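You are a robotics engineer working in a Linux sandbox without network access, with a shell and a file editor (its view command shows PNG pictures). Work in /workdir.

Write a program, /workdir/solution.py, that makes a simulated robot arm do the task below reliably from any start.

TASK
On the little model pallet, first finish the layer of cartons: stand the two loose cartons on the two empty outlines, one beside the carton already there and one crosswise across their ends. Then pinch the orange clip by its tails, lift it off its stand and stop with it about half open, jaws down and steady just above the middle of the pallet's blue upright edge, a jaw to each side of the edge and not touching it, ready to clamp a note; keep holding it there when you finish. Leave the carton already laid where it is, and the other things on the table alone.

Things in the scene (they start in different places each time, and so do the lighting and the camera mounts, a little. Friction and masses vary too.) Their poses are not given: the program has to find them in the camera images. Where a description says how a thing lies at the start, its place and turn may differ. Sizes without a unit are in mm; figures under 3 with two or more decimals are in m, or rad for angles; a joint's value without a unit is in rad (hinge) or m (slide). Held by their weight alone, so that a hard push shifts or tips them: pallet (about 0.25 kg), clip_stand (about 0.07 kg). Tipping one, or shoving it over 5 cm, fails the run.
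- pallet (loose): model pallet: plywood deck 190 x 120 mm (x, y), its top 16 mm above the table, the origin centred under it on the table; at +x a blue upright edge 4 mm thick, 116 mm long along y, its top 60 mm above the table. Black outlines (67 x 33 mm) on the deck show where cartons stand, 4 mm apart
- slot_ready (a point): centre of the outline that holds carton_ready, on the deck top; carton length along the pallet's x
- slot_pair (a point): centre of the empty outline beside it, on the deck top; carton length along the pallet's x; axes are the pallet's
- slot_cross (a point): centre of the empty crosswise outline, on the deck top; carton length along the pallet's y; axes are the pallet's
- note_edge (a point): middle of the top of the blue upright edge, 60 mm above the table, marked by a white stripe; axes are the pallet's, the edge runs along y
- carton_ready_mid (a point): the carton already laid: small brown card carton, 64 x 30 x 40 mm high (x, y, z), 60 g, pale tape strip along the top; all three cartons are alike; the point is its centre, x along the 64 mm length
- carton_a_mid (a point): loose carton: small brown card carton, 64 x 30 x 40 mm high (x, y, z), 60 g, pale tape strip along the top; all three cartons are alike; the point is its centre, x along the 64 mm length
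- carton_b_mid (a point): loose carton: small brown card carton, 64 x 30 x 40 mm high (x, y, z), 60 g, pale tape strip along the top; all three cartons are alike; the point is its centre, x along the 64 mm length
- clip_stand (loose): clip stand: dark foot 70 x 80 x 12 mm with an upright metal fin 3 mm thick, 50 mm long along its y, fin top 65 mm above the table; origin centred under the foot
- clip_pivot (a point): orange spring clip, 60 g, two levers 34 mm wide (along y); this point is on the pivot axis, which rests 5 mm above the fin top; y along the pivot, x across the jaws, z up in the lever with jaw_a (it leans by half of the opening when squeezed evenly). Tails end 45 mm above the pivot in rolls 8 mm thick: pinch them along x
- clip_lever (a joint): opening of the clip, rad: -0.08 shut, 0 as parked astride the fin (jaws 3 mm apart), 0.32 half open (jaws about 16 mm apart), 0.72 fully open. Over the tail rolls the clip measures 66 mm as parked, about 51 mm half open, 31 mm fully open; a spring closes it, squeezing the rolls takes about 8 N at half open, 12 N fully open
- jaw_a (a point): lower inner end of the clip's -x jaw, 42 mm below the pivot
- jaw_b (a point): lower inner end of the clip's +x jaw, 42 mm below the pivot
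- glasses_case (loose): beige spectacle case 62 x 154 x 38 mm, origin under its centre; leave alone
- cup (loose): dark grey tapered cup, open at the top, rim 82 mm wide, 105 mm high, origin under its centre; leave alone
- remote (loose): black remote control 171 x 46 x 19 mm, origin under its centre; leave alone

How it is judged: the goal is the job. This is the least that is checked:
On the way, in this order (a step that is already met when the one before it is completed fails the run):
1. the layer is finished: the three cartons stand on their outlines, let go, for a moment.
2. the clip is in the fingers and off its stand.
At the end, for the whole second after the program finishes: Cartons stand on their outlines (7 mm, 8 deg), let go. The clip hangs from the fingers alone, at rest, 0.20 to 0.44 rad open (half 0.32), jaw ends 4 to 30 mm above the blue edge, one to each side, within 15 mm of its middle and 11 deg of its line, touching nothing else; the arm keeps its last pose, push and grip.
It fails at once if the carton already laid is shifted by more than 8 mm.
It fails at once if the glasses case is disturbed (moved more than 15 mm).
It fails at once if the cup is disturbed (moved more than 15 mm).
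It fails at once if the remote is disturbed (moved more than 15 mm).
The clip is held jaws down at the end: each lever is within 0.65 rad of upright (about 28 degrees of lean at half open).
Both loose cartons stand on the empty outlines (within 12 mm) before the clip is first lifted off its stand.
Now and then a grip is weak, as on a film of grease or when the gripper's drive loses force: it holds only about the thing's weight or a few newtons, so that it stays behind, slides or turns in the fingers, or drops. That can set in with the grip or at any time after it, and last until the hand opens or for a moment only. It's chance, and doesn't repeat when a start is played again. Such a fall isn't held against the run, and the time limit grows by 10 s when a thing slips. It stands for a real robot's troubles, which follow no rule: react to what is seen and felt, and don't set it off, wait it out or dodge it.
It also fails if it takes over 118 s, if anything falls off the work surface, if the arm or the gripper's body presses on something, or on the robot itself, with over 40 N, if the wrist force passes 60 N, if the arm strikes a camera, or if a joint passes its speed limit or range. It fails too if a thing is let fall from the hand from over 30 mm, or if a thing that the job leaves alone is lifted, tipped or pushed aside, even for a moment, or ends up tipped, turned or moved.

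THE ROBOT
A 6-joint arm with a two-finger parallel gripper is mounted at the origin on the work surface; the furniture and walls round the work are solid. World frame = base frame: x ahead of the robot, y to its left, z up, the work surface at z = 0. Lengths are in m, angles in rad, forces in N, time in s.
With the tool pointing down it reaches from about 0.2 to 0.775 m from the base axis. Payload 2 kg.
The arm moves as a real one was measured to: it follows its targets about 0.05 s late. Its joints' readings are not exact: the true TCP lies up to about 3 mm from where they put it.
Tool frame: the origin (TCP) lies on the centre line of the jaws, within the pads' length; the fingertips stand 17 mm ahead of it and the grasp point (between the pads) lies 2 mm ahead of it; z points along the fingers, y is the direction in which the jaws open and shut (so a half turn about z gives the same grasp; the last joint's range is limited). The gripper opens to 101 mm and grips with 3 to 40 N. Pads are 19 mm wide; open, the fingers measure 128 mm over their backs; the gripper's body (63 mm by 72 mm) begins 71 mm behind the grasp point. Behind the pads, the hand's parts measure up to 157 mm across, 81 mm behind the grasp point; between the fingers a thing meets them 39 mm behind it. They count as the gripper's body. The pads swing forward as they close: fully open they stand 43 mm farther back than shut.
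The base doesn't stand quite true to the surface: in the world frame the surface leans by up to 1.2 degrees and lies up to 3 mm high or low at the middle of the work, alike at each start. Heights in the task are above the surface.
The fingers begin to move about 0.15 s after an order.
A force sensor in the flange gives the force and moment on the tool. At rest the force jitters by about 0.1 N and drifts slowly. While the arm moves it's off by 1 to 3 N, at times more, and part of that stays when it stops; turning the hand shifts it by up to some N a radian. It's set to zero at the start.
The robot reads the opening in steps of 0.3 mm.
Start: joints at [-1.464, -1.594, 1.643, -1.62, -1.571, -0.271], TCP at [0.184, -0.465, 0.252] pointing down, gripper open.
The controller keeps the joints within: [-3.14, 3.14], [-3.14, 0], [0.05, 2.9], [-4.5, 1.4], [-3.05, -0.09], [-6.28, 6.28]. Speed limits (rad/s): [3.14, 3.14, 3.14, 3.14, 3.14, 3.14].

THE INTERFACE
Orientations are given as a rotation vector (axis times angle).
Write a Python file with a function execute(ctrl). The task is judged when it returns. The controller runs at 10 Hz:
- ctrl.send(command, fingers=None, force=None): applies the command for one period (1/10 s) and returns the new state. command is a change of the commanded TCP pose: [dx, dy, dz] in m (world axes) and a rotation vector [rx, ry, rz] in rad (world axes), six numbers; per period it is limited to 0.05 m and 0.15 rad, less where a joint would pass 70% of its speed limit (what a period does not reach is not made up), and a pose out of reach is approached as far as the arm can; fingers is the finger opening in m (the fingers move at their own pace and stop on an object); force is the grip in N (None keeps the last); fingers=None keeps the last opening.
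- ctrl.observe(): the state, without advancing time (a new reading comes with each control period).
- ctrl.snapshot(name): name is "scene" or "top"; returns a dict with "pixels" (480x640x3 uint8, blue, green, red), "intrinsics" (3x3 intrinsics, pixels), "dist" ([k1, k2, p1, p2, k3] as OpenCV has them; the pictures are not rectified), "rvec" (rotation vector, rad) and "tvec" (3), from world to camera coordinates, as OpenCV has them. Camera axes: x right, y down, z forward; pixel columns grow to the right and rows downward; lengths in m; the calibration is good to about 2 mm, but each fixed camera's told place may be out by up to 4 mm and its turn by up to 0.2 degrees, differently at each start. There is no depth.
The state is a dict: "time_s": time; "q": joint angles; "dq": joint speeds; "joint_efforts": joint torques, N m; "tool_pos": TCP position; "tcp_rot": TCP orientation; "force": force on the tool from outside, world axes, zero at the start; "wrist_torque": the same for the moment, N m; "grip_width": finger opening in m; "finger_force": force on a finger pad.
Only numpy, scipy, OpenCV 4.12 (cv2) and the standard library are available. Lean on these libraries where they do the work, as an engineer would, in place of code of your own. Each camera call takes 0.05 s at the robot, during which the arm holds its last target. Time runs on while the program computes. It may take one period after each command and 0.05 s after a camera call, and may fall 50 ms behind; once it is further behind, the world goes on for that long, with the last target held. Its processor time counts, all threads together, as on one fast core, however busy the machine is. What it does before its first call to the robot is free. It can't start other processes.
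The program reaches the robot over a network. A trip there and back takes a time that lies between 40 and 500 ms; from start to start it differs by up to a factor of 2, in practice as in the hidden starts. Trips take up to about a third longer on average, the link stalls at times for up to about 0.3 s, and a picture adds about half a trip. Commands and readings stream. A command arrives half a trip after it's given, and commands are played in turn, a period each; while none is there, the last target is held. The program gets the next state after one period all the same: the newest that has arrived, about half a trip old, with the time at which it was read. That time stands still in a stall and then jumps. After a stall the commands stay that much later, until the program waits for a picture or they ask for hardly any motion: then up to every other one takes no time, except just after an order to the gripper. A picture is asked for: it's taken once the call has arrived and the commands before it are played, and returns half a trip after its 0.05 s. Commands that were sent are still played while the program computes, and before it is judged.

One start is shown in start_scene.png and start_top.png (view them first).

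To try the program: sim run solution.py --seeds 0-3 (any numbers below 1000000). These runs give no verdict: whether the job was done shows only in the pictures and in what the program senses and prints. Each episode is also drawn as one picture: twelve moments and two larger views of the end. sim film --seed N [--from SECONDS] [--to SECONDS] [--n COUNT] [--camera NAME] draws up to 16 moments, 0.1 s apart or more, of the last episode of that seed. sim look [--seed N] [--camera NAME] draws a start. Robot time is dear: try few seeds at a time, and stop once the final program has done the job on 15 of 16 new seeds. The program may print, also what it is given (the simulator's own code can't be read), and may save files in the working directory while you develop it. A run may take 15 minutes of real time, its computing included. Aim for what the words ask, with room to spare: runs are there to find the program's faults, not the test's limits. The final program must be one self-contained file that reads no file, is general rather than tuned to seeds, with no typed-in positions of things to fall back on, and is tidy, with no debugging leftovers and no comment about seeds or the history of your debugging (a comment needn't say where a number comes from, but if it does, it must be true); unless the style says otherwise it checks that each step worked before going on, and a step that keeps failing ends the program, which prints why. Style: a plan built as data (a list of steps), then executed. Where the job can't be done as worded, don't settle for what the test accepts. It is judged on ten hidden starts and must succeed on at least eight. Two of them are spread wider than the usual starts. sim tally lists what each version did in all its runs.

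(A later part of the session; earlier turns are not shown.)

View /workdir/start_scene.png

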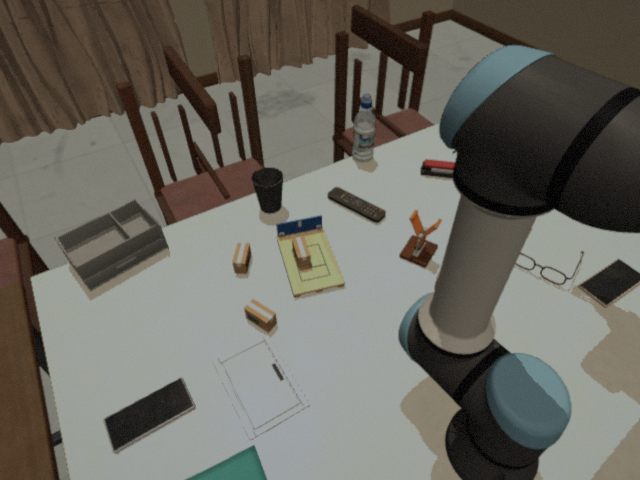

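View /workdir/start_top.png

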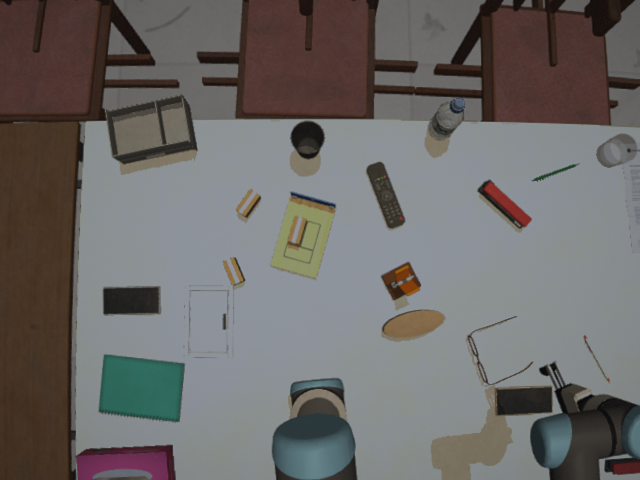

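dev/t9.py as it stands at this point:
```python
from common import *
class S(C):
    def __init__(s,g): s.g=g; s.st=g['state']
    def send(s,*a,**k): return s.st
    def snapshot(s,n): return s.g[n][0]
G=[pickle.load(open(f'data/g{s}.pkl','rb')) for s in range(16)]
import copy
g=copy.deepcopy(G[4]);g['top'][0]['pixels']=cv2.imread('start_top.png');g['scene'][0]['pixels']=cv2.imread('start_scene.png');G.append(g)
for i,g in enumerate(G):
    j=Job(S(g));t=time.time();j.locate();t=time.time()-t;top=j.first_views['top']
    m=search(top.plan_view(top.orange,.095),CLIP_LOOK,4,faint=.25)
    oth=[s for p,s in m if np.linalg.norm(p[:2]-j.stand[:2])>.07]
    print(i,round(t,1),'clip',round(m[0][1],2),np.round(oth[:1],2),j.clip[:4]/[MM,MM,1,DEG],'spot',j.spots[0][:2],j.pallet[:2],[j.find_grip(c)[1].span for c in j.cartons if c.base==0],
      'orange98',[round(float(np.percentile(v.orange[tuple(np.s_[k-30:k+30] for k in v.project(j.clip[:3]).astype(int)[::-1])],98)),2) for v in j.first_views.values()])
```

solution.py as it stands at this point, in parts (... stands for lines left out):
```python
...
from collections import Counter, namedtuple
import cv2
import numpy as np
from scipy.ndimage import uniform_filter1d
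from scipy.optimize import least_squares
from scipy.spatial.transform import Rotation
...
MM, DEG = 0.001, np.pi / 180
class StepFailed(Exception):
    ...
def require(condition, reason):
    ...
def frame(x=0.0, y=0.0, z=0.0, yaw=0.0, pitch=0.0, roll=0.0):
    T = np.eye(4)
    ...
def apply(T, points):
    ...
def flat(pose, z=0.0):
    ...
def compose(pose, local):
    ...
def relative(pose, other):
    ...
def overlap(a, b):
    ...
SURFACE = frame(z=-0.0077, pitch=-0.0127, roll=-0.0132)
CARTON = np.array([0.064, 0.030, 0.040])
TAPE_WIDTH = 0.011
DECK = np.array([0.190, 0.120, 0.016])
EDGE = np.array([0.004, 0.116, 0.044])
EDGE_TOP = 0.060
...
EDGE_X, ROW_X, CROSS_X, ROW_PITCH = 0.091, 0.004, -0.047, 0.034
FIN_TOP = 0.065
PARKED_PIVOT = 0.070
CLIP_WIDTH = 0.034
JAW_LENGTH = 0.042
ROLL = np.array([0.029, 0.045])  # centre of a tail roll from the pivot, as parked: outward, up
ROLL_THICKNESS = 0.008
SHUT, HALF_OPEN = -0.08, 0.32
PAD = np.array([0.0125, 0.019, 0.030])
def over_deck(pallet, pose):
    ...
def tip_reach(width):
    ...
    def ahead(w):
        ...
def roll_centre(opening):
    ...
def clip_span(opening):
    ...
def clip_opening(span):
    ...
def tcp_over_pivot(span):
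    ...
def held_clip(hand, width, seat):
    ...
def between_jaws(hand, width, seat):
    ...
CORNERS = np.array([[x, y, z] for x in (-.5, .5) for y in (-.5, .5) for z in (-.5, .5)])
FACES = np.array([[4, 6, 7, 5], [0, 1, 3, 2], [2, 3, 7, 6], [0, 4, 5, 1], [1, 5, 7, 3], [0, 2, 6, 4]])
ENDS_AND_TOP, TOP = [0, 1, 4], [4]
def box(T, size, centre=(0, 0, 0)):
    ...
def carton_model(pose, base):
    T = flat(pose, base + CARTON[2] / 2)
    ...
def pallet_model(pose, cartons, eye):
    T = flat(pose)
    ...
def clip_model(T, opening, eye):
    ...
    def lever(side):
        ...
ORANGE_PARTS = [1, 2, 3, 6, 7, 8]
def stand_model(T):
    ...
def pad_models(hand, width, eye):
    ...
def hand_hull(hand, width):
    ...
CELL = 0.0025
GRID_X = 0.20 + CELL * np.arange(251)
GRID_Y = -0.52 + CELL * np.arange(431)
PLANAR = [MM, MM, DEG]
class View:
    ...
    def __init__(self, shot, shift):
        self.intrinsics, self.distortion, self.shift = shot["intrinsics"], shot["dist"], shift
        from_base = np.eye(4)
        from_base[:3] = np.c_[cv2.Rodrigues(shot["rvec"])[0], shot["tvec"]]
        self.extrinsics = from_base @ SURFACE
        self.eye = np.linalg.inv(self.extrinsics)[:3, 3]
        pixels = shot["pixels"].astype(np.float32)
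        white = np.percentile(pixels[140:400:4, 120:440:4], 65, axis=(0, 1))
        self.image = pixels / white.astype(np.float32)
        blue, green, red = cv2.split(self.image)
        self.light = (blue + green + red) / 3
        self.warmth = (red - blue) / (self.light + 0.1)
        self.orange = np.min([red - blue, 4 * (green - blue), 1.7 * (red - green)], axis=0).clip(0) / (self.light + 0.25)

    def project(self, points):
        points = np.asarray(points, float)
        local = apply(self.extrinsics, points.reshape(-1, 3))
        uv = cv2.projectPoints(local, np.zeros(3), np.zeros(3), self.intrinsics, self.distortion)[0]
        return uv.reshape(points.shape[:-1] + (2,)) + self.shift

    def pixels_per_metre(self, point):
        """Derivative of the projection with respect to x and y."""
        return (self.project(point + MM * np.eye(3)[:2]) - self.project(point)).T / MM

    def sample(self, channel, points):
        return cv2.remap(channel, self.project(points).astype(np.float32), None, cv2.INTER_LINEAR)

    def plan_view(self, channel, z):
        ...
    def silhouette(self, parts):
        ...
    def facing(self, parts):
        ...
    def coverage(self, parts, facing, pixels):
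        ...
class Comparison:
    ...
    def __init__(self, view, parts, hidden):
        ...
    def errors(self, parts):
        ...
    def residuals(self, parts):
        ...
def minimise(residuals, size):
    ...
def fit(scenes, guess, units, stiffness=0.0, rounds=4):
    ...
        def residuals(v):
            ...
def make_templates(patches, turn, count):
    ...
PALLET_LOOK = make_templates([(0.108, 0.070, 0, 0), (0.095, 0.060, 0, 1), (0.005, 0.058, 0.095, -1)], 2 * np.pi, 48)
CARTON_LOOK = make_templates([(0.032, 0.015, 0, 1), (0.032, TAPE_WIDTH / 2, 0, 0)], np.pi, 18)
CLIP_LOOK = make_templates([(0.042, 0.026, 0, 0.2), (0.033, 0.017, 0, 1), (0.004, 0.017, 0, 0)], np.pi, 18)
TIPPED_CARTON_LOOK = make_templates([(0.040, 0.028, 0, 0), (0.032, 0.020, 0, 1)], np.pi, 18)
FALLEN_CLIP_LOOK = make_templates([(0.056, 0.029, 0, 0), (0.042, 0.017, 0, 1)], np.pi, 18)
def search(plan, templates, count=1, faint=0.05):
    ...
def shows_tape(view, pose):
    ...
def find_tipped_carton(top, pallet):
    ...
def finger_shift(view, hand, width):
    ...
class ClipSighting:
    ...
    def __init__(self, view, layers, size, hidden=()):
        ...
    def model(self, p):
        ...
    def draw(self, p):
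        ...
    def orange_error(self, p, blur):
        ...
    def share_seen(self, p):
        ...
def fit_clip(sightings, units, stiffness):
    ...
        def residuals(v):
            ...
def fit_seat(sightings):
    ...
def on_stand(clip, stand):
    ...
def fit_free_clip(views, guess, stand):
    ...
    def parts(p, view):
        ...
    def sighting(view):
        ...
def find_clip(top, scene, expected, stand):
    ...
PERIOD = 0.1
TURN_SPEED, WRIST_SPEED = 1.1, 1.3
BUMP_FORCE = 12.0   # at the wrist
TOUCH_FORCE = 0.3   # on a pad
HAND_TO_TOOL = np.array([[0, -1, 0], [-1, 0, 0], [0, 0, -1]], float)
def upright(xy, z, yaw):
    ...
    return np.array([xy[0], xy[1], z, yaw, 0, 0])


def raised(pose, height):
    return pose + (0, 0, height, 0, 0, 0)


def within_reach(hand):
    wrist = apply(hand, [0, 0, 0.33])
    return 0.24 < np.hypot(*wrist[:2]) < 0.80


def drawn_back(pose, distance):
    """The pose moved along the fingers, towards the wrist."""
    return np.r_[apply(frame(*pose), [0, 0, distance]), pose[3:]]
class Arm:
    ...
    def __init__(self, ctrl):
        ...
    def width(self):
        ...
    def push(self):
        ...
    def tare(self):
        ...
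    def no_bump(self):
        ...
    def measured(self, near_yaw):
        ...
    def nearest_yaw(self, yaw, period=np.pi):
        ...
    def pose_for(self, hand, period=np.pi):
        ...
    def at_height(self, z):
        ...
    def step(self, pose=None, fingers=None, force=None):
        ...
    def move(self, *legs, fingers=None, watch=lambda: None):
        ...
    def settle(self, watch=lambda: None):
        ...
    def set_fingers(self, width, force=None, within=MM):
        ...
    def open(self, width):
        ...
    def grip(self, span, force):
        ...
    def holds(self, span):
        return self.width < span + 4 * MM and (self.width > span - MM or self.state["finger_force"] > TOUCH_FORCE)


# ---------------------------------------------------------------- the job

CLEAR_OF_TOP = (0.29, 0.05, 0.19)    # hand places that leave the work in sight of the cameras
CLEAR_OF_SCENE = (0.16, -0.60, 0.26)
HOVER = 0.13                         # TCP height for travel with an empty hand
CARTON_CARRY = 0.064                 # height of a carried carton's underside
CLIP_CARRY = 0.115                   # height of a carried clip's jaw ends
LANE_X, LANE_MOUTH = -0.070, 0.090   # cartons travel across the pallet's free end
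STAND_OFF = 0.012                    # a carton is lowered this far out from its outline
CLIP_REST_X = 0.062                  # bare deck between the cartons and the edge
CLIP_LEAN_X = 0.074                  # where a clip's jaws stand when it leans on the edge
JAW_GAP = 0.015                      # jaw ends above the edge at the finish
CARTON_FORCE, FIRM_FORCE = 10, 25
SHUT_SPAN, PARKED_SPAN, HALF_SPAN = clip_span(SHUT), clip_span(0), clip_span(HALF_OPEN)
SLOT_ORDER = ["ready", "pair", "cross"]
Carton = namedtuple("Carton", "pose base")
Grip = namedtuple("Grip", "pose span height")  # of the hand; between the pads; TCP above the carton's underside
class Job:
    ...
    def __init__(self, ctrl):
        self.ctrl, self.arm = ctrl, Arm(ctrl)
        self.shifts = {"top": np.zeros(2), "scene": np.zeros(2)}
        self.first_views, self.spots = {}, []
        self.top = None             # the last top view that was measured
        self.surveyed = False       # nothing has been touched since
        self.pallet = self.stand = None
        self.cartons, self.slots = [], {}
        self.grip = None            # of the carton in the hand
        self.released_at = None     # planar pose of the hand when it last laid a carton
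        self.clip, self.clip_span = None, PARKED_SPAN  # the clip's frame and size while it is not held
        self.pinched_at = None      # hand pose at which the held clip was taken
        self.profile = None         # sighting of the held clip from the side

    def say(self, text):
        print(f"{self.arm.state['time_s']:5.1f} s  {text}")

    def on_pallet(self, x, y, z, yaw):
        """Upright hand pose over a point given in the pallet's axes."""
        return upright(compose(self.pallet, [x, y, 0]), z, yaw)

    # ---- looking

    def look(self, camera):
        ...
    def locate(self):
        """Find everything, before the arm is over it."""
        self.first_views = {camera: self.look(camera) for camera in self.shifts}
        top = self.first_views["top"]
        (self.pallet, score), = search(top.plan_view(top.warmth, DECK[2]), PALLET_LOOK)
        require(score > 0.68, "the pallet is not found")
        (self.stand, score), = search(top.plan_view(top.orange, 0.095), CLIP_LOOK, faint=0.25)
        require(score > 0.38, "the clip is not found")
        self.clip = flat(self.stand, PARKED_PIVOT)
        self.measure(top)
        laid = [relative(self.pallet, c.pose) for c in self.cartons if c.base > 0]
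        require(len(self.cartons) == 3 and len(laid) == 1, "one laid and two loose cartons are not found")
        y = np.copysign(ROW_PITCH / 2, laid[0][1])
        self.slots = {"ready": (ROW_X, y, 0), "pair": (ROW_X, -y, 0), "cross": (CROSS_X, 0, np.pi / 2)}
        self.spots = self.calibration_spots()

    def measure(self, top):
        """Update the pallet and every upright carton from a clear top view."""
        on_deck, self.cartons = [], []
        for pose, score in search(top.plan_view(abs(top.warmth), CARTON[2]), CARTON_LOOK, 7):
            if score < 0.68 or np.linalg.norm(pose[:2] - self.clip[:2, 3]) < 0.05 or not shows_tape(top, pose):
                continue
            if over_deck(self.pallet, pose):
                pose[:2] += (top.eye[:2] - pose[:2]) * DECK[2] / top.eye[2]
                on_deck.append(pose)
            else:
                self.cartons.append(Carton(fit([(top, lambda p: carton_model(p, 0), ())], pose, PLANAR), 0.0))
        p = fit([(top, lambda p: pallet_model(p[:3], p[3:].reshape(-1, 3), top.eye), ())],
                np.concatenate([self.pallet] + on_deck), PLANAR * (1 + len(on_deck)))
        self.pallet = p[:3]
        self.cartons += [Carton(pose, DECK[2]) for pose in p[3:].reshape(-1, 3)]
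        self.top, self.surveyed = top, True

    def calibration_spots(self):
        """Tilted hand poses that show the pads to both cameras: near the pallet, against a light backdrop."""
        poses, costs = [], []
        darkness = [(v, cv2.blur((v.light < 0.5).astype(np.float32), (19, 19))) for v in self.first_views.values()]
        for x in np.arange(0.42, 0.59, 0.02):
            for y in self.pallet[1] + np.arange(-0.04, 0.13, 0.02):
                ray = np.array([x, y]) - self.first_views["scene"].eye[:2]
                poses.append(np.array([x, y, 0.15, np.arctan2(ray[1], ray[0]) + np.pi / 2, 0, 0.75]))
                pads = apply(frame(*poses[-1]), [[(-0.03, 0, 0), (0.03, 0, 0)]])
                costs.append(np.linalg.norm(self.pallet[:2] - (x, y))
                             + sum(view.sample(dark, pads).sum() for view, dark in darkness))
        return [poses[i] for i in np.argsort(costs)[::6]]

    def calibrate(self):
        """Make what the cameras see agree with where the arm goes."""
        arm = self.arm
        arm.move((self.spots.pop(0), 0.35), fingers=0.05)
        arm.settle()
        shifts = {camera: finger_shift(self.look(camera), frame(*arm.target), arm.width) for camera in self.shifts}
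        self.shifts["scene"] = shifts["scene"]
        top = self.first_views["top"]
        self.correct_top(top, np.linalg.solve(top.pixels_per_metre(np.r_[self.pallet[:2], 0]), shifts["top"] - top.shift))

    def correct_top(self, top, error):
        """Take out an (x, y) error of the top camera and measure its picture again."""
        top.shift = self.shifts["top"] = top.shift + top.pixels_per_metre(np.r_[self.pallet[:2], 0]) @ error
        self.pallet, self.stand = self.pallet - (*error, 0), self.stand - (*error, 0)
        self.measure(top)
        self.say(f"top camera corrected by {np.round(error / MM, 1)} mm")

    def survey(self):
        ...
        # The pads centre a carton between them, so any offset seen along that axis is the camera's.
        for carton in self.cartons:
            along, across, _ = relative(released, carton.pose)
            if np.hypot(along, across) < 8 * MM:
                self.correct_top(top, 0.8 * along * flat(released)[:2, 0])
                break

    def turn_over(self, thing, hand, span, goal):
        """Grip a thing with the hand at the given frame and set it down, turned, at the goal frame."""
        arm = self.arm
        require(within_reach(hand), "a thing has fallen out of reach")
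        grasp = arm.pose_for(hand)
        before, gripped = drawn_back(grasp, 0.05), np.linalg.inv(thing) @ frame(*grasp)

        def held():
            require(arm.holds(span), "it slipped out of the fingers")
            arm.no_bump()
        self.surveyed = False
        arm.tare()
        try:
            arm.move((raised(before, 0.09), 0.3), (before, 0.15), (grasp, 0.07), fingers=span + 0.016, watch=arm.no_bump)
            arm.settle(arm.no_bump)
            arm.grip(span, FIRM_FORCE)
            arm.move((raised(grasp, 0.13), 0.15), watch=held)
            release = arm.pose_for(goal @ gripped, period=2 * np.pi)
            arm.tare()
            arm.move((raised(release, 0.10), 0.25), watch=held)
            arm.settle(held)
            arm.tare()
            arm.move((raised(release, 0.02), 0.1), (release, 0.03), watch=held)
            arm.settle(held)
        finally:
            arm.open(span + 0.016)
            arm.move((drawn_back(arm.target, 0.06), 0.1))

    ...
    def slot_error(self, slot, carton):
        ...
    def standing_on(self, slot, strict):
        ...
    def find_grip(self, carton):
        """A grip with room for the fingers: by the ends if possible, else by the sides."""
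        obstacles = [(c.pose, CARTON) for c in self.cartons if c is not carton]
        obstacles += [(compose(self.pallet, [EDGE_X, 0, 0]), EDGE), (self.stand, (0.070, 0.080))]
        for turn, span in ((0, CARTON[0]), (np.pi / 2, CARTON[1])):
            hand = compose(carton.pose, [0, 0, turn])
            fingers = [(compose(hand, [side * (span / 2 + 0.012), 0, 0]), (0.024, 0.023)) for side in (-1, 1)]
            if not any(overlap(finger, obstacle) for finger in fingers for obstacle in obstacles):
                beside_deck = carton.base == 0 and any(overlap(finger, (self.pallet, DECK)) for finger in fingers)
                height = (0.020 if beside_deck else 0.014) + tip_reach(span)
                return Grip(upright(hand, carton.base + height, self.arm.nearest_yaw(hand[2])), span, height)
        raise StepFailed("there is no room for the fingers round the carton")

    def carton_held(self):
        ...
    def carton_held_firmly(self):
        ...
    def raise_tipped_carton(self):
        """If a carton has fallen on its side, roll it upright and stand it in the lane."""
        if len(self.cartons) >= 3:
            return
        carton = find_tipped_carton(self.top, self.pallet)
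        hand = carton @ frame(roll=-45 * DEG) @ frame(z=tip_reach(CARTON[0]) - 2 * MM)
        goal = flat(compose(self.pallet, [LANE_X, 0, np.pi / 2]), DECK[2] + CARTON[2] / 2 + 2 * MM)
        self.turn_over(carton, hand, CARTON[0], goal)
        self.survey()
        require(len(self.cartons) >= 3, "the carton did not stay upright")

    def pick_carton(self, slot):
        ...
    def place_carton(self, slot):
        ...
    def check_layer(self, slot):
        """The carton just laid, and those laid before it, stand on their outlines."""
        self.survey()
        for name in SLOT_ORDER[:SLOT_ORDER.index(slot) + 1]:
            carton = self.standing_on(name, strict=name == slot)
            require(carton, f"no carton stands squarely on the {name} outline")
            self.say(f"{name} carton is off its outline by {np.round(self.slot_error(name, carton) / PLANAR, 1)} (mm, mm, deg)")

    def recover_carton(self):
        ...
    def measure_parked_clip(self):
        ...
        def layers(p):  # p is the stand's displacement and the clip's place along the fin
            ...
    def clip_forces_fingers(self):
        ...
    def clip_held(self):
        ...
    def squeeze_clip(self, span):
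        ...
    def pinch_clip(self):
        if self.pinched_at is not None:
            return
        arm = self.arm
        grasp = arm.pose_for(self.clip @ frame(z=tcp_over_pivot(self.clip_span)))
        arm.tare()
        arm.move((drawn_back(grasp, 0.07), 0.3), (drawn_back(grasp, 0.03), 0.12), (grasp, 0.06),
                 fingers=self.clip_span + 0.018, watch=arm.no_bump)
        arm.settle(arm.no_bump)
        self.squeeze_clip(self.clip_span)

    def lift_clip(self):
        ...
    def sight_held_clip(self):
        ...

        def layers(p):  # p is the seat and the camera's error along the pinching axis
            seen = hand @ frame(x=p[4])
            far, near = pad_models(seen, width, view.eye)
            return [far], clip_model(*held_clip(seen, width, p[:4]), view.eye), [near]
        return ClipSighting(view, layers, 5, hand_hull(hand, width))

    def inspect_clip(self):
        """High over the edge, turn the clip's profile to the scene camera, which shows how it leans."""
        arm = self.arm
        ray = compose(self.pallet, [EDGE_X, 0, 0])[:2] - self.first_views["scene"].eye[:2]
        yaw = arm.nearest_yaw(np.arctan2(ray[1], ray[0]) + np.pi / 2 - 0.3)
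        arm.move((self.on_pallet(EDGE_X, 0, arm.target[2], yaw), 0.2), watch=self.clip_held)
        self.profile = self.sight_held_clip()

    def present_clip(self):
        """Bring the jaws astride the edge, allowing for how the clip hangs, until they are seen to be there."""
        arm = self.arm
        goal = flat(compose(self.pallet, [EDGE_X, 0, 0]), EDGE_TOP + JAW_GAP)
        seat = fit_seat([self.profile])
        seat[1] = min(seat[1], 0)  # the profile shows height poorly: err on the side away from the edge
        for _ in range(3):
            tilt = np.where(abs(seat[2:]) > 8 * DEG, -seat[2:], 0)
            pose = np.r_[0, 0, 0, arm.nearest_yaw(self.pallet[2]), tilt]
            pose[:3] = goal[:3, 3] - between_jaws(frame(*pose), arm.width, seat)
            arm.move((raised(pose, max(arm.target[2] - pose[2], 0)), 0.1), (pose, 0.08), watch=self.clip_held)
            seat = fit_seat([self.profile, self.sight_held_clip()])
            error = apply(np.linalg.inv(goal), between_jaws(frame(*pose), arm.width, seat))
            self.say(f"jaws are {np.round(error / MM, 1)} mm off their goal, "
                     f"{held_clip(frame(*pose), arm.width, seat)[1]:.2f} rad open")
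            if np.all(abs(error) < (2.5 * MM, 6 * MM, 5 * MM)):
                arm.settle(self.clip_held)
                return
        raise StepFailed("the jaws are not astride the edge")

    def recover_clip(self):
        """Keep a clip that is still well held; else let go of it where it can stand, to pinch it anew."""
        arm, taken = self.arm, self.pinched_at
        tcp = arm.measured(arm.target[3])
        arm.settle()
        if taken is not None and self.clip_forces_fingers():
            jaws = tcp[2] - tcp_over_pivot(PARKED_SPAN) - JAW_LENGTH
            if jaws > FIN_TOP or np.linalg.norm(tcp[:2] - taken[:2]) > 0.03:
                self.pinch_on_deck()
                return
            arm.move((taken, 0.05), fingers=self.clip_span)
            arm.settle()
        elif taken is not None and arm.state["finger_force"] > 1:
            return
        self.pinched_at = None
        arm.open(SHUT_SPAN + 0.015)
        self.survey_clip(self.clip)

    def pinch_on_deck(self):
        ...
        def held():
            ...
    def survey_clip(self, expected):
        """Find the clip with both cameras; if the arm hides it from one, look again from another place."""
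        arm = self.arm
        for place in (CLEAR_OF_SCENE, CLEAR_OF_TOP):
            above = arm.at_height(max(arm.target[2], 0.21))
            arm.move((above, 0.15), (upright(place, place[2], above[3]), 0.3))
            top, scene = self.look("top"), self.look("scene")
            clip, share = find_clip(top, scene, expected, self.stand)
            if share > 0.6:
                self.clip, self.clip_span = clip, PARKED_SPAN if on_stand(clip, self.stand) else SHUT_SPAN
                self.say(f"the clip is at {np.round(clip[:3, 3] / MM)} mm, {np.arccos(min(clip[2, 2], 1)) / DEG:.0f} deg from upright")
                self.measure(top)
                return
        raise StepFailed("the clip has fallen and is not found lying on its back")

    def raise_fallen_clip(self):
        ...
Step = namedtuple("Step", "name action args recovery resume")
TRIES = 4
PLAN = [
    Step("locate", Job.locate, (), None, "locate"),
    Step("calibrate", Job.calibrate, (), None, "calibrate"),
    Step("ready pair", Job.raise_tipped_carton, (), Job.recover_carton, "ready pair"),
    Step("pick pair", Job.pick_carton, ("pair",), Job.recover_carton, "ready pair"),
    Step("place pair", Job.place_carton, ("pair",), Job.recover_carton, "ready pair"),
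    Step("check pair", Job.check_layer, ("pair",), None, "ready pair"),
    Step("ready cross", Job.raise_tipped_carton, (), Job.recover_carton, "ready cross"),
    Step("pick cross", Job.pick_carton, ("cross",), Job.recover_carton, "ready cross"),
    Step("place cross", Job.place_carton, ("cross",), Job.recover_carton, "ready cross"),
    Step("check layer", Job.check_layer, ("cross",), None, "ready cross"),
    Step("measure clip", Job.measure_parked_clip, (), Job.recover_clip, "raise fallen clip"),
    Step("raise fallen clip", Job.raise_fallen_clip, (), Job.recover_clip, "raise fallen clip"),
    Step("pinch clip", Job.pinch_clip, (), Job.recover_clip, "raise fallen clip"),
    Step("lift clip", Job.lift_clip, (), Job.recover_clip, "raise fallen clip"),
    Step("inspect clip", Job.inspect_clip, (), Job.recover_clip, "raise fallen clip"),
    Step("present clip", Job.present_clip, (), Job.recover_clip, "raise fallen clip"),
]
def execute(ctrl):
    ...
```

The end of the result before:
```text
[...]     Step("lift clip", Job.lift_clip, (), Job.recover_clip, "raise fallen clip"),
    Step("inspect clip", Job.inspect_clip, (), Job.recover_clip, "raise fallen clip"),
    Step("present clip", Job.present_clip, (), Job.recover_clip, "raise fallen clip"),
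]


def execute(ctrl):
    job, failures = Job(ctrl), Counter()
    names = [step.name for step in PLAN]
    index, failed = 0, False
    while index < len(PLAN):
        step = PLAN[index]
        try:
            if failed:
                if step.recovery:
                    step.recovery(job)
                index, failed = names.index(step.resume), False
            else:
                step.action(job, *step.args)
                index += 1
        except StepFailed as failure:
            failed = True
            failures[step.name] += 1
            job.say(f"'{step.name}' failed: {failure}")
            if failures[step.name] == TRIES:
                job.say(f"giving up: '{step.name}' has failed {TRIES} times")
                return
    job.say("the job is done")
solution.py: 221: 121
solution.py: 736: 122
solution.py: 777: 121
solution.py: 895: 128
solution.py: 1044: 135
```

```bash
cd /workdir; cat > dev/occ.py <<'E'
import numpy as np
def clear(tcp,axis,pt,eye):
    w=np.array(tcp)+0.33*np.array(axis)          # wrist centre
    r=np.hypot(*w[:2]);q1=np.arctan2(w[1],w[0])-np.arcsin(.1333/r);u=np.array([np.cos(q1),np.sin(q1),0]);n=np.array([-u[1],u[0],0])
    z4=np.cross(n,axis);z4/=np.linalg.norm(z4);w1=w-.1*z4*np.sign(z4@u)
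    a,b=w1@u,w1[2]-.1625;d=np.hypot(a,b)
    if d>.817: return np.nan
    el=np.arctan2(b,a)+np.arccos((.425**2+d*d-.392**2)/(2*.425*d))
    S=np.array([0,0,.1625]);E=S+.425*(np.cos(el)*u+[0,0,np.sin(el)])
    P=[(S+.138*n+(E-S)*t,.055 if t<.75 else .062) for t in np.linspace(0,1,20)]+[(E+n*t,.062) for t in np.linspace(0,.16,8)]
    v=np.array(pt)-eye;L=np.linalg.norm(v);v/=L
    return min((np.linalg.norm(np.cross(p-eye,v))-R)/((p-eye)@v)*L for p,R in P)*1e3   # mm at the hand
ys=np.arange(-.22,.03,.03);print('y     ',np.round(ys,2))
for name in('clip','calib'):
  for x in ((.5,.56,.62,.68,.74) if name=='clip' else (.42,.48,.54,.58)):
    row=[]
    for y in ys:
        c=[]
        for eye in np.array([[-.09,.39,.82],[-.125,.39,.82],[-.09,.39,.845],[-.125,.39,.845]]):
            if name=='clip': c+=[clear([x,y,z],[0,0,1],[x,y,z-.04],eye) for z in(.16,.2)]
            else:
                d=np.array([x,y])-eye[:2];d/=np.linalg.norm(d);c.append(clear([x,y,.15],[*d*.68,.73],[x,y,.15],eye))
        row.append(min(c))
    print(name,x,np.round(row))
print('check seed16',clear([.70,-.10,.2],[0,0,1],[.70,-.10,.16],np.array([-.108,.407,.83])),'seed11',clear([.555,-.134,.2],[0,0,1],[.555,-.134,.16],np.array([-.121,.417,.841])))
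E
python3 dev/occ.py
```

```text
y      [-0.22 -0.19 -0.16 -0.13 -0.1  -0.07 -0.04 -0.01  0.02]
clip 0.5 [-44. -37. -22.   0.  28.  59.  91. 124. 158.]
clip 0.56 [-15.  -8.   4.  20.  39.  61.  85. 110. 136.]
clip 0.62 [ -6.   3.  14.  28.  42.  59.  76.  94. 113.]
clip 0.68 [-11.  -0.  11.  23.  36.  49.  63.  77.  92.]
clip 0.74 [-24. -13.  -1.  11.  23.  35.  46.  58.  70.]
calib 0.42 [-53. -40. -27. -13.   2.  18.  35.  52.  70.]
calib 0.48 [-32. -20.  -7.   6.  18.  31.  44.  57.  70.]
calib 0.54 [-29. -19.  -8.   4.  16.  29.  41.  53.  66.]
calib 0.58 [-26. -15.  -5.   6.  17.  28.  39.  50.  60.]
check seed16 59.83003371112992 seed11 52.642939233582084
```

```bash
cd /workdir; python3 - <<'E'
t=open('solution.py').read()
def rep(a,b):
    global t
    assert t.count(a)==1,a
    t=t.replace(a,b)
rep("HOVER = 0.13   ","IN_SIGHT_Y = -0.08                   # to the right of this the elbow hides the hand from the scene camera\nHOVER = 0.13   ")
rep("        self.profile = None         # sighting of the held clip from the side","        self.sightings = []         # of the held clip, before it is lowered")
a=t.index("    def inspect_clip");b=t.index("    def recover_clip")
t=t[:a]+'''    def inspect_clip(self):
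        """Turn the clip's profile to the scene camera, which shows how it leans.

        If the clip will be hidden at the edge, it is shown from the front here as well.
        """
        arm, edge = self.arm, self.edge()
        spot = np.array([edge[0], max(edge[1], IN_SIGHT_Y)])
        ray = spot - self.first_views["scene"].eye[:2]
        profile = np.arctan2(ray[1], ray[0]) + np.pi / 2 - 0.3
        self.sightings = []
        for yaw in [profile] if edge[1] >= IN_SIGHT_Y else [profile, edge[2]]:
            arm.move((upright(spot, arm.target[2], arm.nearest_yaw(yaw)), 0.2), watch=self.clip_held)
            self.sightings.append(self.sight_held_clip())

    def present_clip(self):
        """Bring the jaws astride the edge, allowing for how the clip hangs, until they are seen to be there."""
        arm, edge = self.arm, self.edge()
        goal, in_sight = flat(edge, EDGE_TOP + JAW_GAP), edge[1] >= IN_SIGHT_Y
        seat = fit_seat(self.sightings)
        if in_sight:
            seat[1] = min(seat[1], 0)  # the profile alone shows height poorly: err away from the edge
        for _ in range(3):
            tilt = np.where(abs(seat[2:]) > 8 * DEG, -seat[2:], 0)
            pose = np.r_[0, 0, 0, arm.nearest_yaw(edge[2]), tilt]
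            pose[:3] = goal[:3, 3] - between_jaws(frame(*pose), arm.width, seat)
            arm.move((raised(pose, max(arm.target[2] - pose[2], 0)), 0.1), (pose, 0.08), watch=self.clip_held)
            if in_sight:
                seat = fit_seat(self.sightings + [self.sight_held_clip()])
            arm.settle(self.clip_held)
            error = apply(np.linalg.inv(goal), between_jaws(frame(*pose), arm.width, seat))
            opening = held_clip(frame(*pose), arm.width, seat)[1]
            where = f"seen {np.round(error / MM, 1)} mm off their goal" if in_sight else "placed as seen beforehand"
            self.say(f"the jaws are {where}, {opening:.2f} rad open")
            if np.all(abs(error) < (2.5 * MM, 6 * MM, 5 * MM)):
                return
        raise StepFailed("the jaws are not astride the edge")

'''+t[b:]
rep('''    def on_pallet(self''','''    def edge(self):
        """Planar pose of the middle of the blue edge."""
        return compose(self.pallet, [EDGE_X, 0, 0])

    def on_pallet(self''')
rep("[(compose(self.pallet, [EDGE_X, 0, 0]), EDGE), (self.stand","[(self.edge(), EDGE), (self.stand")
rep("for y in self.pallet[1] + np.arange(-0.04, 0.13, 0.02):","for y in max(self.pallet[1] - 0.04, IN_SIGHT_Y + 0.05) + np.arange(0, 0.17, 0.02):")
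rep('''        on_deck, self.cartons = [], []
        for pose, score in search(top.plan_view(abs(top.warmth), CARTON[2]), CARTON_LOOK, 7):
            if score < 0.68 or np.linalg.norm(pose[:2] - self.clip[:2, 3]) < 0.05 or not shows_tape(top, pose):
                continue
''','''        matches = [pose for pose, score in search(top.plan_view(abs(top.warmth), CARTON[2]), CARTON_LOOK, 7)
                   if score > 0.65 and np.linalg.norm(pose[:2] - self.clip[:2, 3]) > 0.05 and shows_tape(top, pose)]
        on_deck, self.cartons = [], []
        for pose in matches[:3]:
''')
t=t.replace("len(self.cartons) >= 3","len(self.cartons) == 3").replace("self.clip_span","self.tails_span")
rep("        self.clip, self.tails_span = None, PARKED_SPAN  # the clip's frame and size while it is not held","        self.clip = None            # frame of the clip while it is not held\n        self.tails_span = PARKED_SPAN")
rep('''        self.orange = np.min([red - blue, 4 * (green - blue), 1.7 * (red - green)], axis=0).clip(0) / (self.light + 0.25)''',
'''        neither_red_nor_yellow = np.minimum(4 * (green - blue), 1.7 * (red - green))
        self.orange = np.minimum(red - blue, neither_red_nor_yellow).clip(0) / (self.light + 0.25)''')
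rep('''        self.correct_top(top, np.linalg.solve(top.pixels_per_metre(np.r_[self.pallet[:2], 0]), shifts["top"] - top.shift))''',
'''        self.correct_top(top, np.linalg.solve(top.pixels_per_metre(self.pallet), shifts["top"] - top.shift))''')
rep("top.pixels_per_metre(np.r_[self.pallet[:2], 0]) @ error","top.pixels_per_metre(self.pallet) @ error")
rep('''    def pixels_per_metre(self, point):
        """Derivative of the projection with respect to x and y."""
''','''    def pixels_per_metre(self, pose):
        """Derivative of the projection with respect to x and y, on the table at a planar pose."""
        point = np.r_[pose[:2], 0]
''')
rep("(grasp, 0.07), fingers=span + 0.016, watch=arm.no_bump)","(grasp, 0.07),\n                     fingers=span + 0.016, watch=arm.no_bump)")
rep('''            self.say(f"{name} carton is off its outline by {np.round(self.slot_error(name, carton) / PLANAR, 1)} (mm, mm, deg)")''',
'''        errors = {name: self.slot_error(name, self.standing_on(name, strict=False)) / PLANAR for name in laid}
        self.say("cartons off their outlines (mm, mm, deg): " + ", ".join(f"{n} {e.round(1)}" for n, e in errors.items()))''')
rep('''        for name in SLOT_ORDER[:SLOT_ORDER.index(slot) + 1]:
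            carton = self.standing_on(name, strict=name == slot)
            require(carton, f"no carton''','''        laid = SLOT_ORDER[:SLOT_ORDER.index(slot) + 1]
        for name in laid:
            require(self.standing_on(name, strict=name == slot), f"no carton''')
rep('"cartons off their outlines (mm, mm, deg): "','"off the outlines (mm, mm, deg): "')
rep('''                self.say(f"the clip is at {np.round(clip[:3, 3] / MM)} mm, {np.arccos(min(clip[2, 2], 1)) / DEG:.0f} deg from upright")
''','''                self.say(f"the clip is found {np.arccos(min(clip[2, 2], 1)) / DEG:.0f} deg from upright")
''')
rep('''    def turn_over(self''','''    # ---- things that have fallen

    def turn_over(self''')
rep('''        seat = fit_seat(self.sightings)
''','''        seat = fit_seat(self.sightings)
''')
rep('''def within_reach(hand):
''','''def within_reach(hand):
    """Whether the wrist, 0.33 m behind the TCP, stays well clear of the base and of full stretch."""
''')
open('solution.py','w').write(t)
E
awk 'length>120{print FNR": "length}' solution.py; python3 -m pyflakes solution.py 2>&1 | head; python3 dev/t9.py | cut -c1-130 | tail -8; sim run solution.py --seeds 100-103 | tee data/final.log | grep -v -E "printed|corrected"
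```

```text
seed 100: ran (52.51 s, 4.68 s of it while the program computed)
  peaks (forces smoothed over 0.04 s; joint_speed as a share of its limit): {'wrist_N': 4.47, 'joint_speed': 0.35}
     21.6 s  off the outlines (mm, mm, deg): ready [1.5 0.5 1. ], pair [-0.5 -0.5  0. ]
     37.0 s  off the outlines (mm, mm, deg): ready [1.7 0.7 0.9], pair [-0.4 -0.2 -0.1], cross [0.3 0.2 0.4]
     50.8 s  the jaws are placed as seen beforehand, 0.31 rad open
     50.8 s  the job is done
seed 101: ran (57.7 s, 5.42 s of it while the program computed)
  peaks (forces smoothed over 0.04 s; joint_speed as a share of its limit): {'wrist_N': 5.26, 'joint_speed': 0.52}
     11.1 s  'pick pair' failed: the grip on the carton is weak
     29.5 s  off the outlines (mm, mm, deg): ready [-0.3 -0.1 -0.4], pair [-0.1 -0.1  0.3]
     43.2 s  off the outlines (mm, mm, deg): ready [-0.2 -0.4 -0.3], pair [-0.  -0.3  0.4], cross [ 0.4  0.9 -0. ]
     56.1 s  the jaws are seen [-0.   0.9 -0.2] mm off their goal, 0.31 rad open
     56.1 s  the job is done
seed 102: ran (63.8 s, 5.41 s of it while the program computed)
  peaks (forces smoothed over 0.04 s; joint_speed as a share of its limit): {'wrist_N': 3.6, 'joint_speed': 0.43}
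     11.5 s  'pick pair' failed: the grip on the carton is weak
     31.6 s  off the outlines (mm, mm, deg): ready [1.1 0.7 0.3], pair [-1.3 -0.1  0.3]
     47.2 s  off the outlines (mm, mm, deg): ready [1.5 1.  0.3], pair [-1.2  0.2  0.2], cross [-0.3  0.8 -0.1]
     62.0 s  the jaws are placed as seen beforehand, 0.31 rad open
     62.0 s  the job is done
seed 103: ran (56.65 s, 5.16 s of it while the program computed)
  peaks (forces smoothed over 0.04 s; joint_speed as a share of its limit): {'wrist_N': 3.6, 'joint_speed': 0.53}
     23.7 s  off the outlines (mm, mm, deg): ready [0.6 0.2 0.6], pair [-1.3  0.1  0. ]
     40.3 s  off the outlines (mm, mm, deg): ready [0.9 0.3 0.5], pair [-1.4  0.3 -0. ], cross [ 1.   1.5 -0.3]
     54.8 s  the jaws are seen [ 0.2 -2.6 -1. ] mm off their goal, 0.31 rad open
     54.8 s  the job is done
seed 100 drawn, picture: /workdir/pics/film_46_100.png
seed 101 drawn, picture: /workdir/pics/film_46_101.png
seed 102 drawn, picture: /workdir/pics/film_46_102.png
seed 103 drawn, picture: /workdir/pics/film_46_103.png
4 run
Traceback (most recent call last):
  File "/workdir/dev/t9.py", line 13, in <module>
    print(i,round(t,1),'clip',round(m[0][1],2),np.round(oth[:1],2),j.clip[:4]/[MM,MM,1,DEG],'spot',j.spots[0][:2],j.pallet[:2],[j.find_grip(c)[1].span for c in j.cartons if c.base==0],
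                                                                                                                                ^^^^^^^^^^^^^^^^^^^^^^
AttributeError: 'numpy.float64' object has no attribute 'span'
```

View /workdir/pics/film_46_102.png

```bash
cd /workdir; sim run solution.py --seeds 104-109 | tee -a data/final.log | grep -v -E "printed|corrected|drawn"
```

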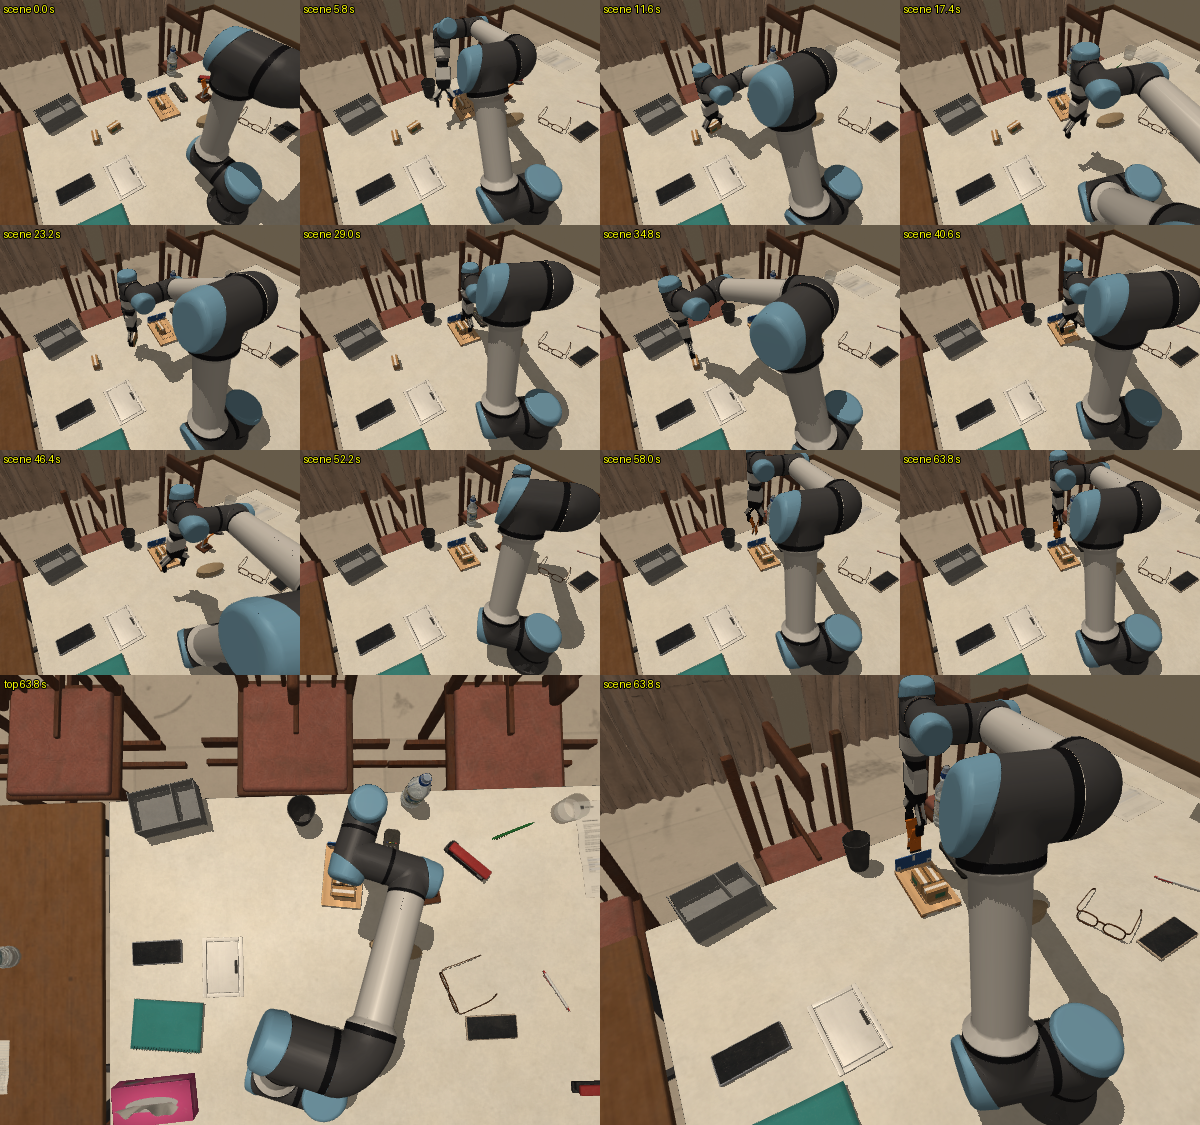

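```text
seed 104: ran (53.87 s, 5.29 s of it while the program computed)
  peaks (forces smoothed over 0.04 s; joint_speed as a share of its limit): {'wrist_N': 5.23, 'joint_speed': 0.43}
     22.7 s  off the outlines (mm, mm, deg): ready [-0.4 -0.5 -0.2], pair [-1.1 -1.4 -0.3]
     38.2 s  off the outlines (mm, mm, deg): ready [ 0.9 -0.4 -0.2], pair [ 0.1 -1.4 -0.3], cross [-0.3 -0.4  0.5]
     52.1 s  the jaws are seen [ 0.5 -1.2  2. ] mm off their goal, 0.31 rad open
     52.1 s  the job is done
seed 105: ran (88.68 s, 10.67 s of it while the program computed)
  peaks (forces smoothed over 0.04 s; joint_speed as a share of its limit): {'wrist_N': 4.39, 'joint_speed': 0.44}
     21.1 s  off the outlines (mm, mm, deg): ready [-0.8  0.  -1.1], pair [-0.9 -1.4  0. ]
     35.5 s  off the outlines (mm, mm, deg): ready [ 0.2  0.3 -0.9], pair [-1.  -1.2 -0.3], cross [ 0.1  0.9 -0.4]
     50.1 s  the jaws are seen [ -2.9 -14.7  12.2] mm off their goal, 0.22 rad open
     52.3 s  the jaws are seen [-5.2 16.2 -4.2] mm off their goal, 0.18 rad open
     54.4 s  the jaws are seen [-1.8 -7.9 21.4] mm off their goal, 0.24 rad open
     54.4 s  'present clip' failed: the jaws are not astride the edge
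     61.0 s  the jaws are seen [  3.  -17.    4.8] mm off their goal, 0.23 rad open
     63.3 s  the jaws are seen [-9.3 14.1  1.2] mm off their goal, 0.18 rad open
     65.3 s  the jaws are seen [ 0.7 -7.9 20.5] mm off their goal, 0.24 rad open
     65.3 s  'present clip' failed: the jaws are not astride the edge
     71.8 s  the jaws are seen [  1.1 -14.1  10.2] mm off their goal, 0.23 rad open
     74.0 s  the jaws are seen [-18.4  13.6   1.6] mm off their goal, 0.10 rad open
     76.2 s  the jaws are seen [ 15.  -13.5  22.8] mm off their goal, 0.27 rad open
     76.2 s  'present clip' failed: the jaws are not astride the edge
     82.8 s  the jaws are seen [  1.5 -16.2   7.9] mm off their goal, 0.23 rad open
     85.0 s  the jaws are seen [-19.9  14.5   4.3] mm off their goal, 0.09 rad open
     87.1 s  the jaws are seen [ 13.7 -13.5  23.7] mm off their goal, 0.27 rad open
     87.1 s  'present clip' failed: the jaws are not astride the edge
     87.1 s  giving up: 'present clip' has failed 4 times
seed 106: ran (50.89 s, 4.77 s of it while the program computed)
  peaks (forces smoothed over 0.04 s; joint_speed as a share of its limit): {'wrist_N': 4.9, 'joint_speed': 0.53}
     21.3 s  off the outlines (mm, mm, deg): ready [-0.2  1.1  0.8], pair [1.5 0.5 0.3]
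     36.1 s  off the outlines (mm, mm, deg): ready [-0.4  2.6 -0. ], pair [ 1.9  2.3 -0.5], cross [ 2.   2.2 -0.8]
     49.2 s  the jaws are seen [-0.1  1.5  0.8] mm off their goal, 0.31 rad open
     49.2 s  the job is done
seed 107: ran (52.44 s, 4.81 s of it while the program computed)
  peaks (forces smoothed over 0.04 s; joint_speed as a share of its limit): {'wrist_N': 4.89, 'joint_speed': 0.45}
     21.1 s  off the outlines (mm, mm, deg): ready [ 0.8  0.3 -0.3], pair [ 0.2  0.7 -0. ]
     36.6 s  off the outlines (mm, mm, deg): ready [ 0.9  0.5 -0.4], pair [ 0.3  0.8 -0.1], cross [ 0.9  0.6 -0.1]
     50.8 s  the jaws are placed as seen beforehand, 0.31 rad open
     50.8 s  the job is done
seed 108: ran (64.68 s, 4.7 s of it while the program computed)
  peaks (forces smoothed over 0.04 s; joint_speed as a share of its limit): {'wrist_N': 6.02, 'joint_speed': 0.53}
     11.1 s  'pick pair' failed: the grip on the carton is weak
     31.6 s  off the outlines (mm, mm, deg): ready [-0.3  0.7 -1. ], pair [-0.9 -0.4  0.3]
     47.9 s  off the outlines (mm, mm, deg): ready [ 0.1  0.9 -1. ], pair [-0.8 -0.1  0.2], cross [ 0.4  0.7 -0.2]
     62.9 s  the jaws are placed as seen beforehand, 0.31 rad open
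     62.9 s  the job is done
seed 109: ran (51.78 s, 5.04 s of it while the program computed)
  peaks (forces smoothed over 0.04 s; joint_speed as a share of its limit): {'wrist_N': 3.87, 'joint_speed': 0.49}
     20.3 s  off the outlines (mm, mm, deg): ready [-0.6 -0.1  0.1], pair [-1.1 -0.9 -0. ]
     34.7 s  off the outlines (mm, mm, deg): ready [-0.3 -0.1  0.1], pair [-1.2 -0.9 -0. ], cross [ 0.1  0.6 -0.1]
     50.1 s  the jaws are placed as seen beforehand, 0.31 rad open
     50.1 s  the job is done
6 run
```

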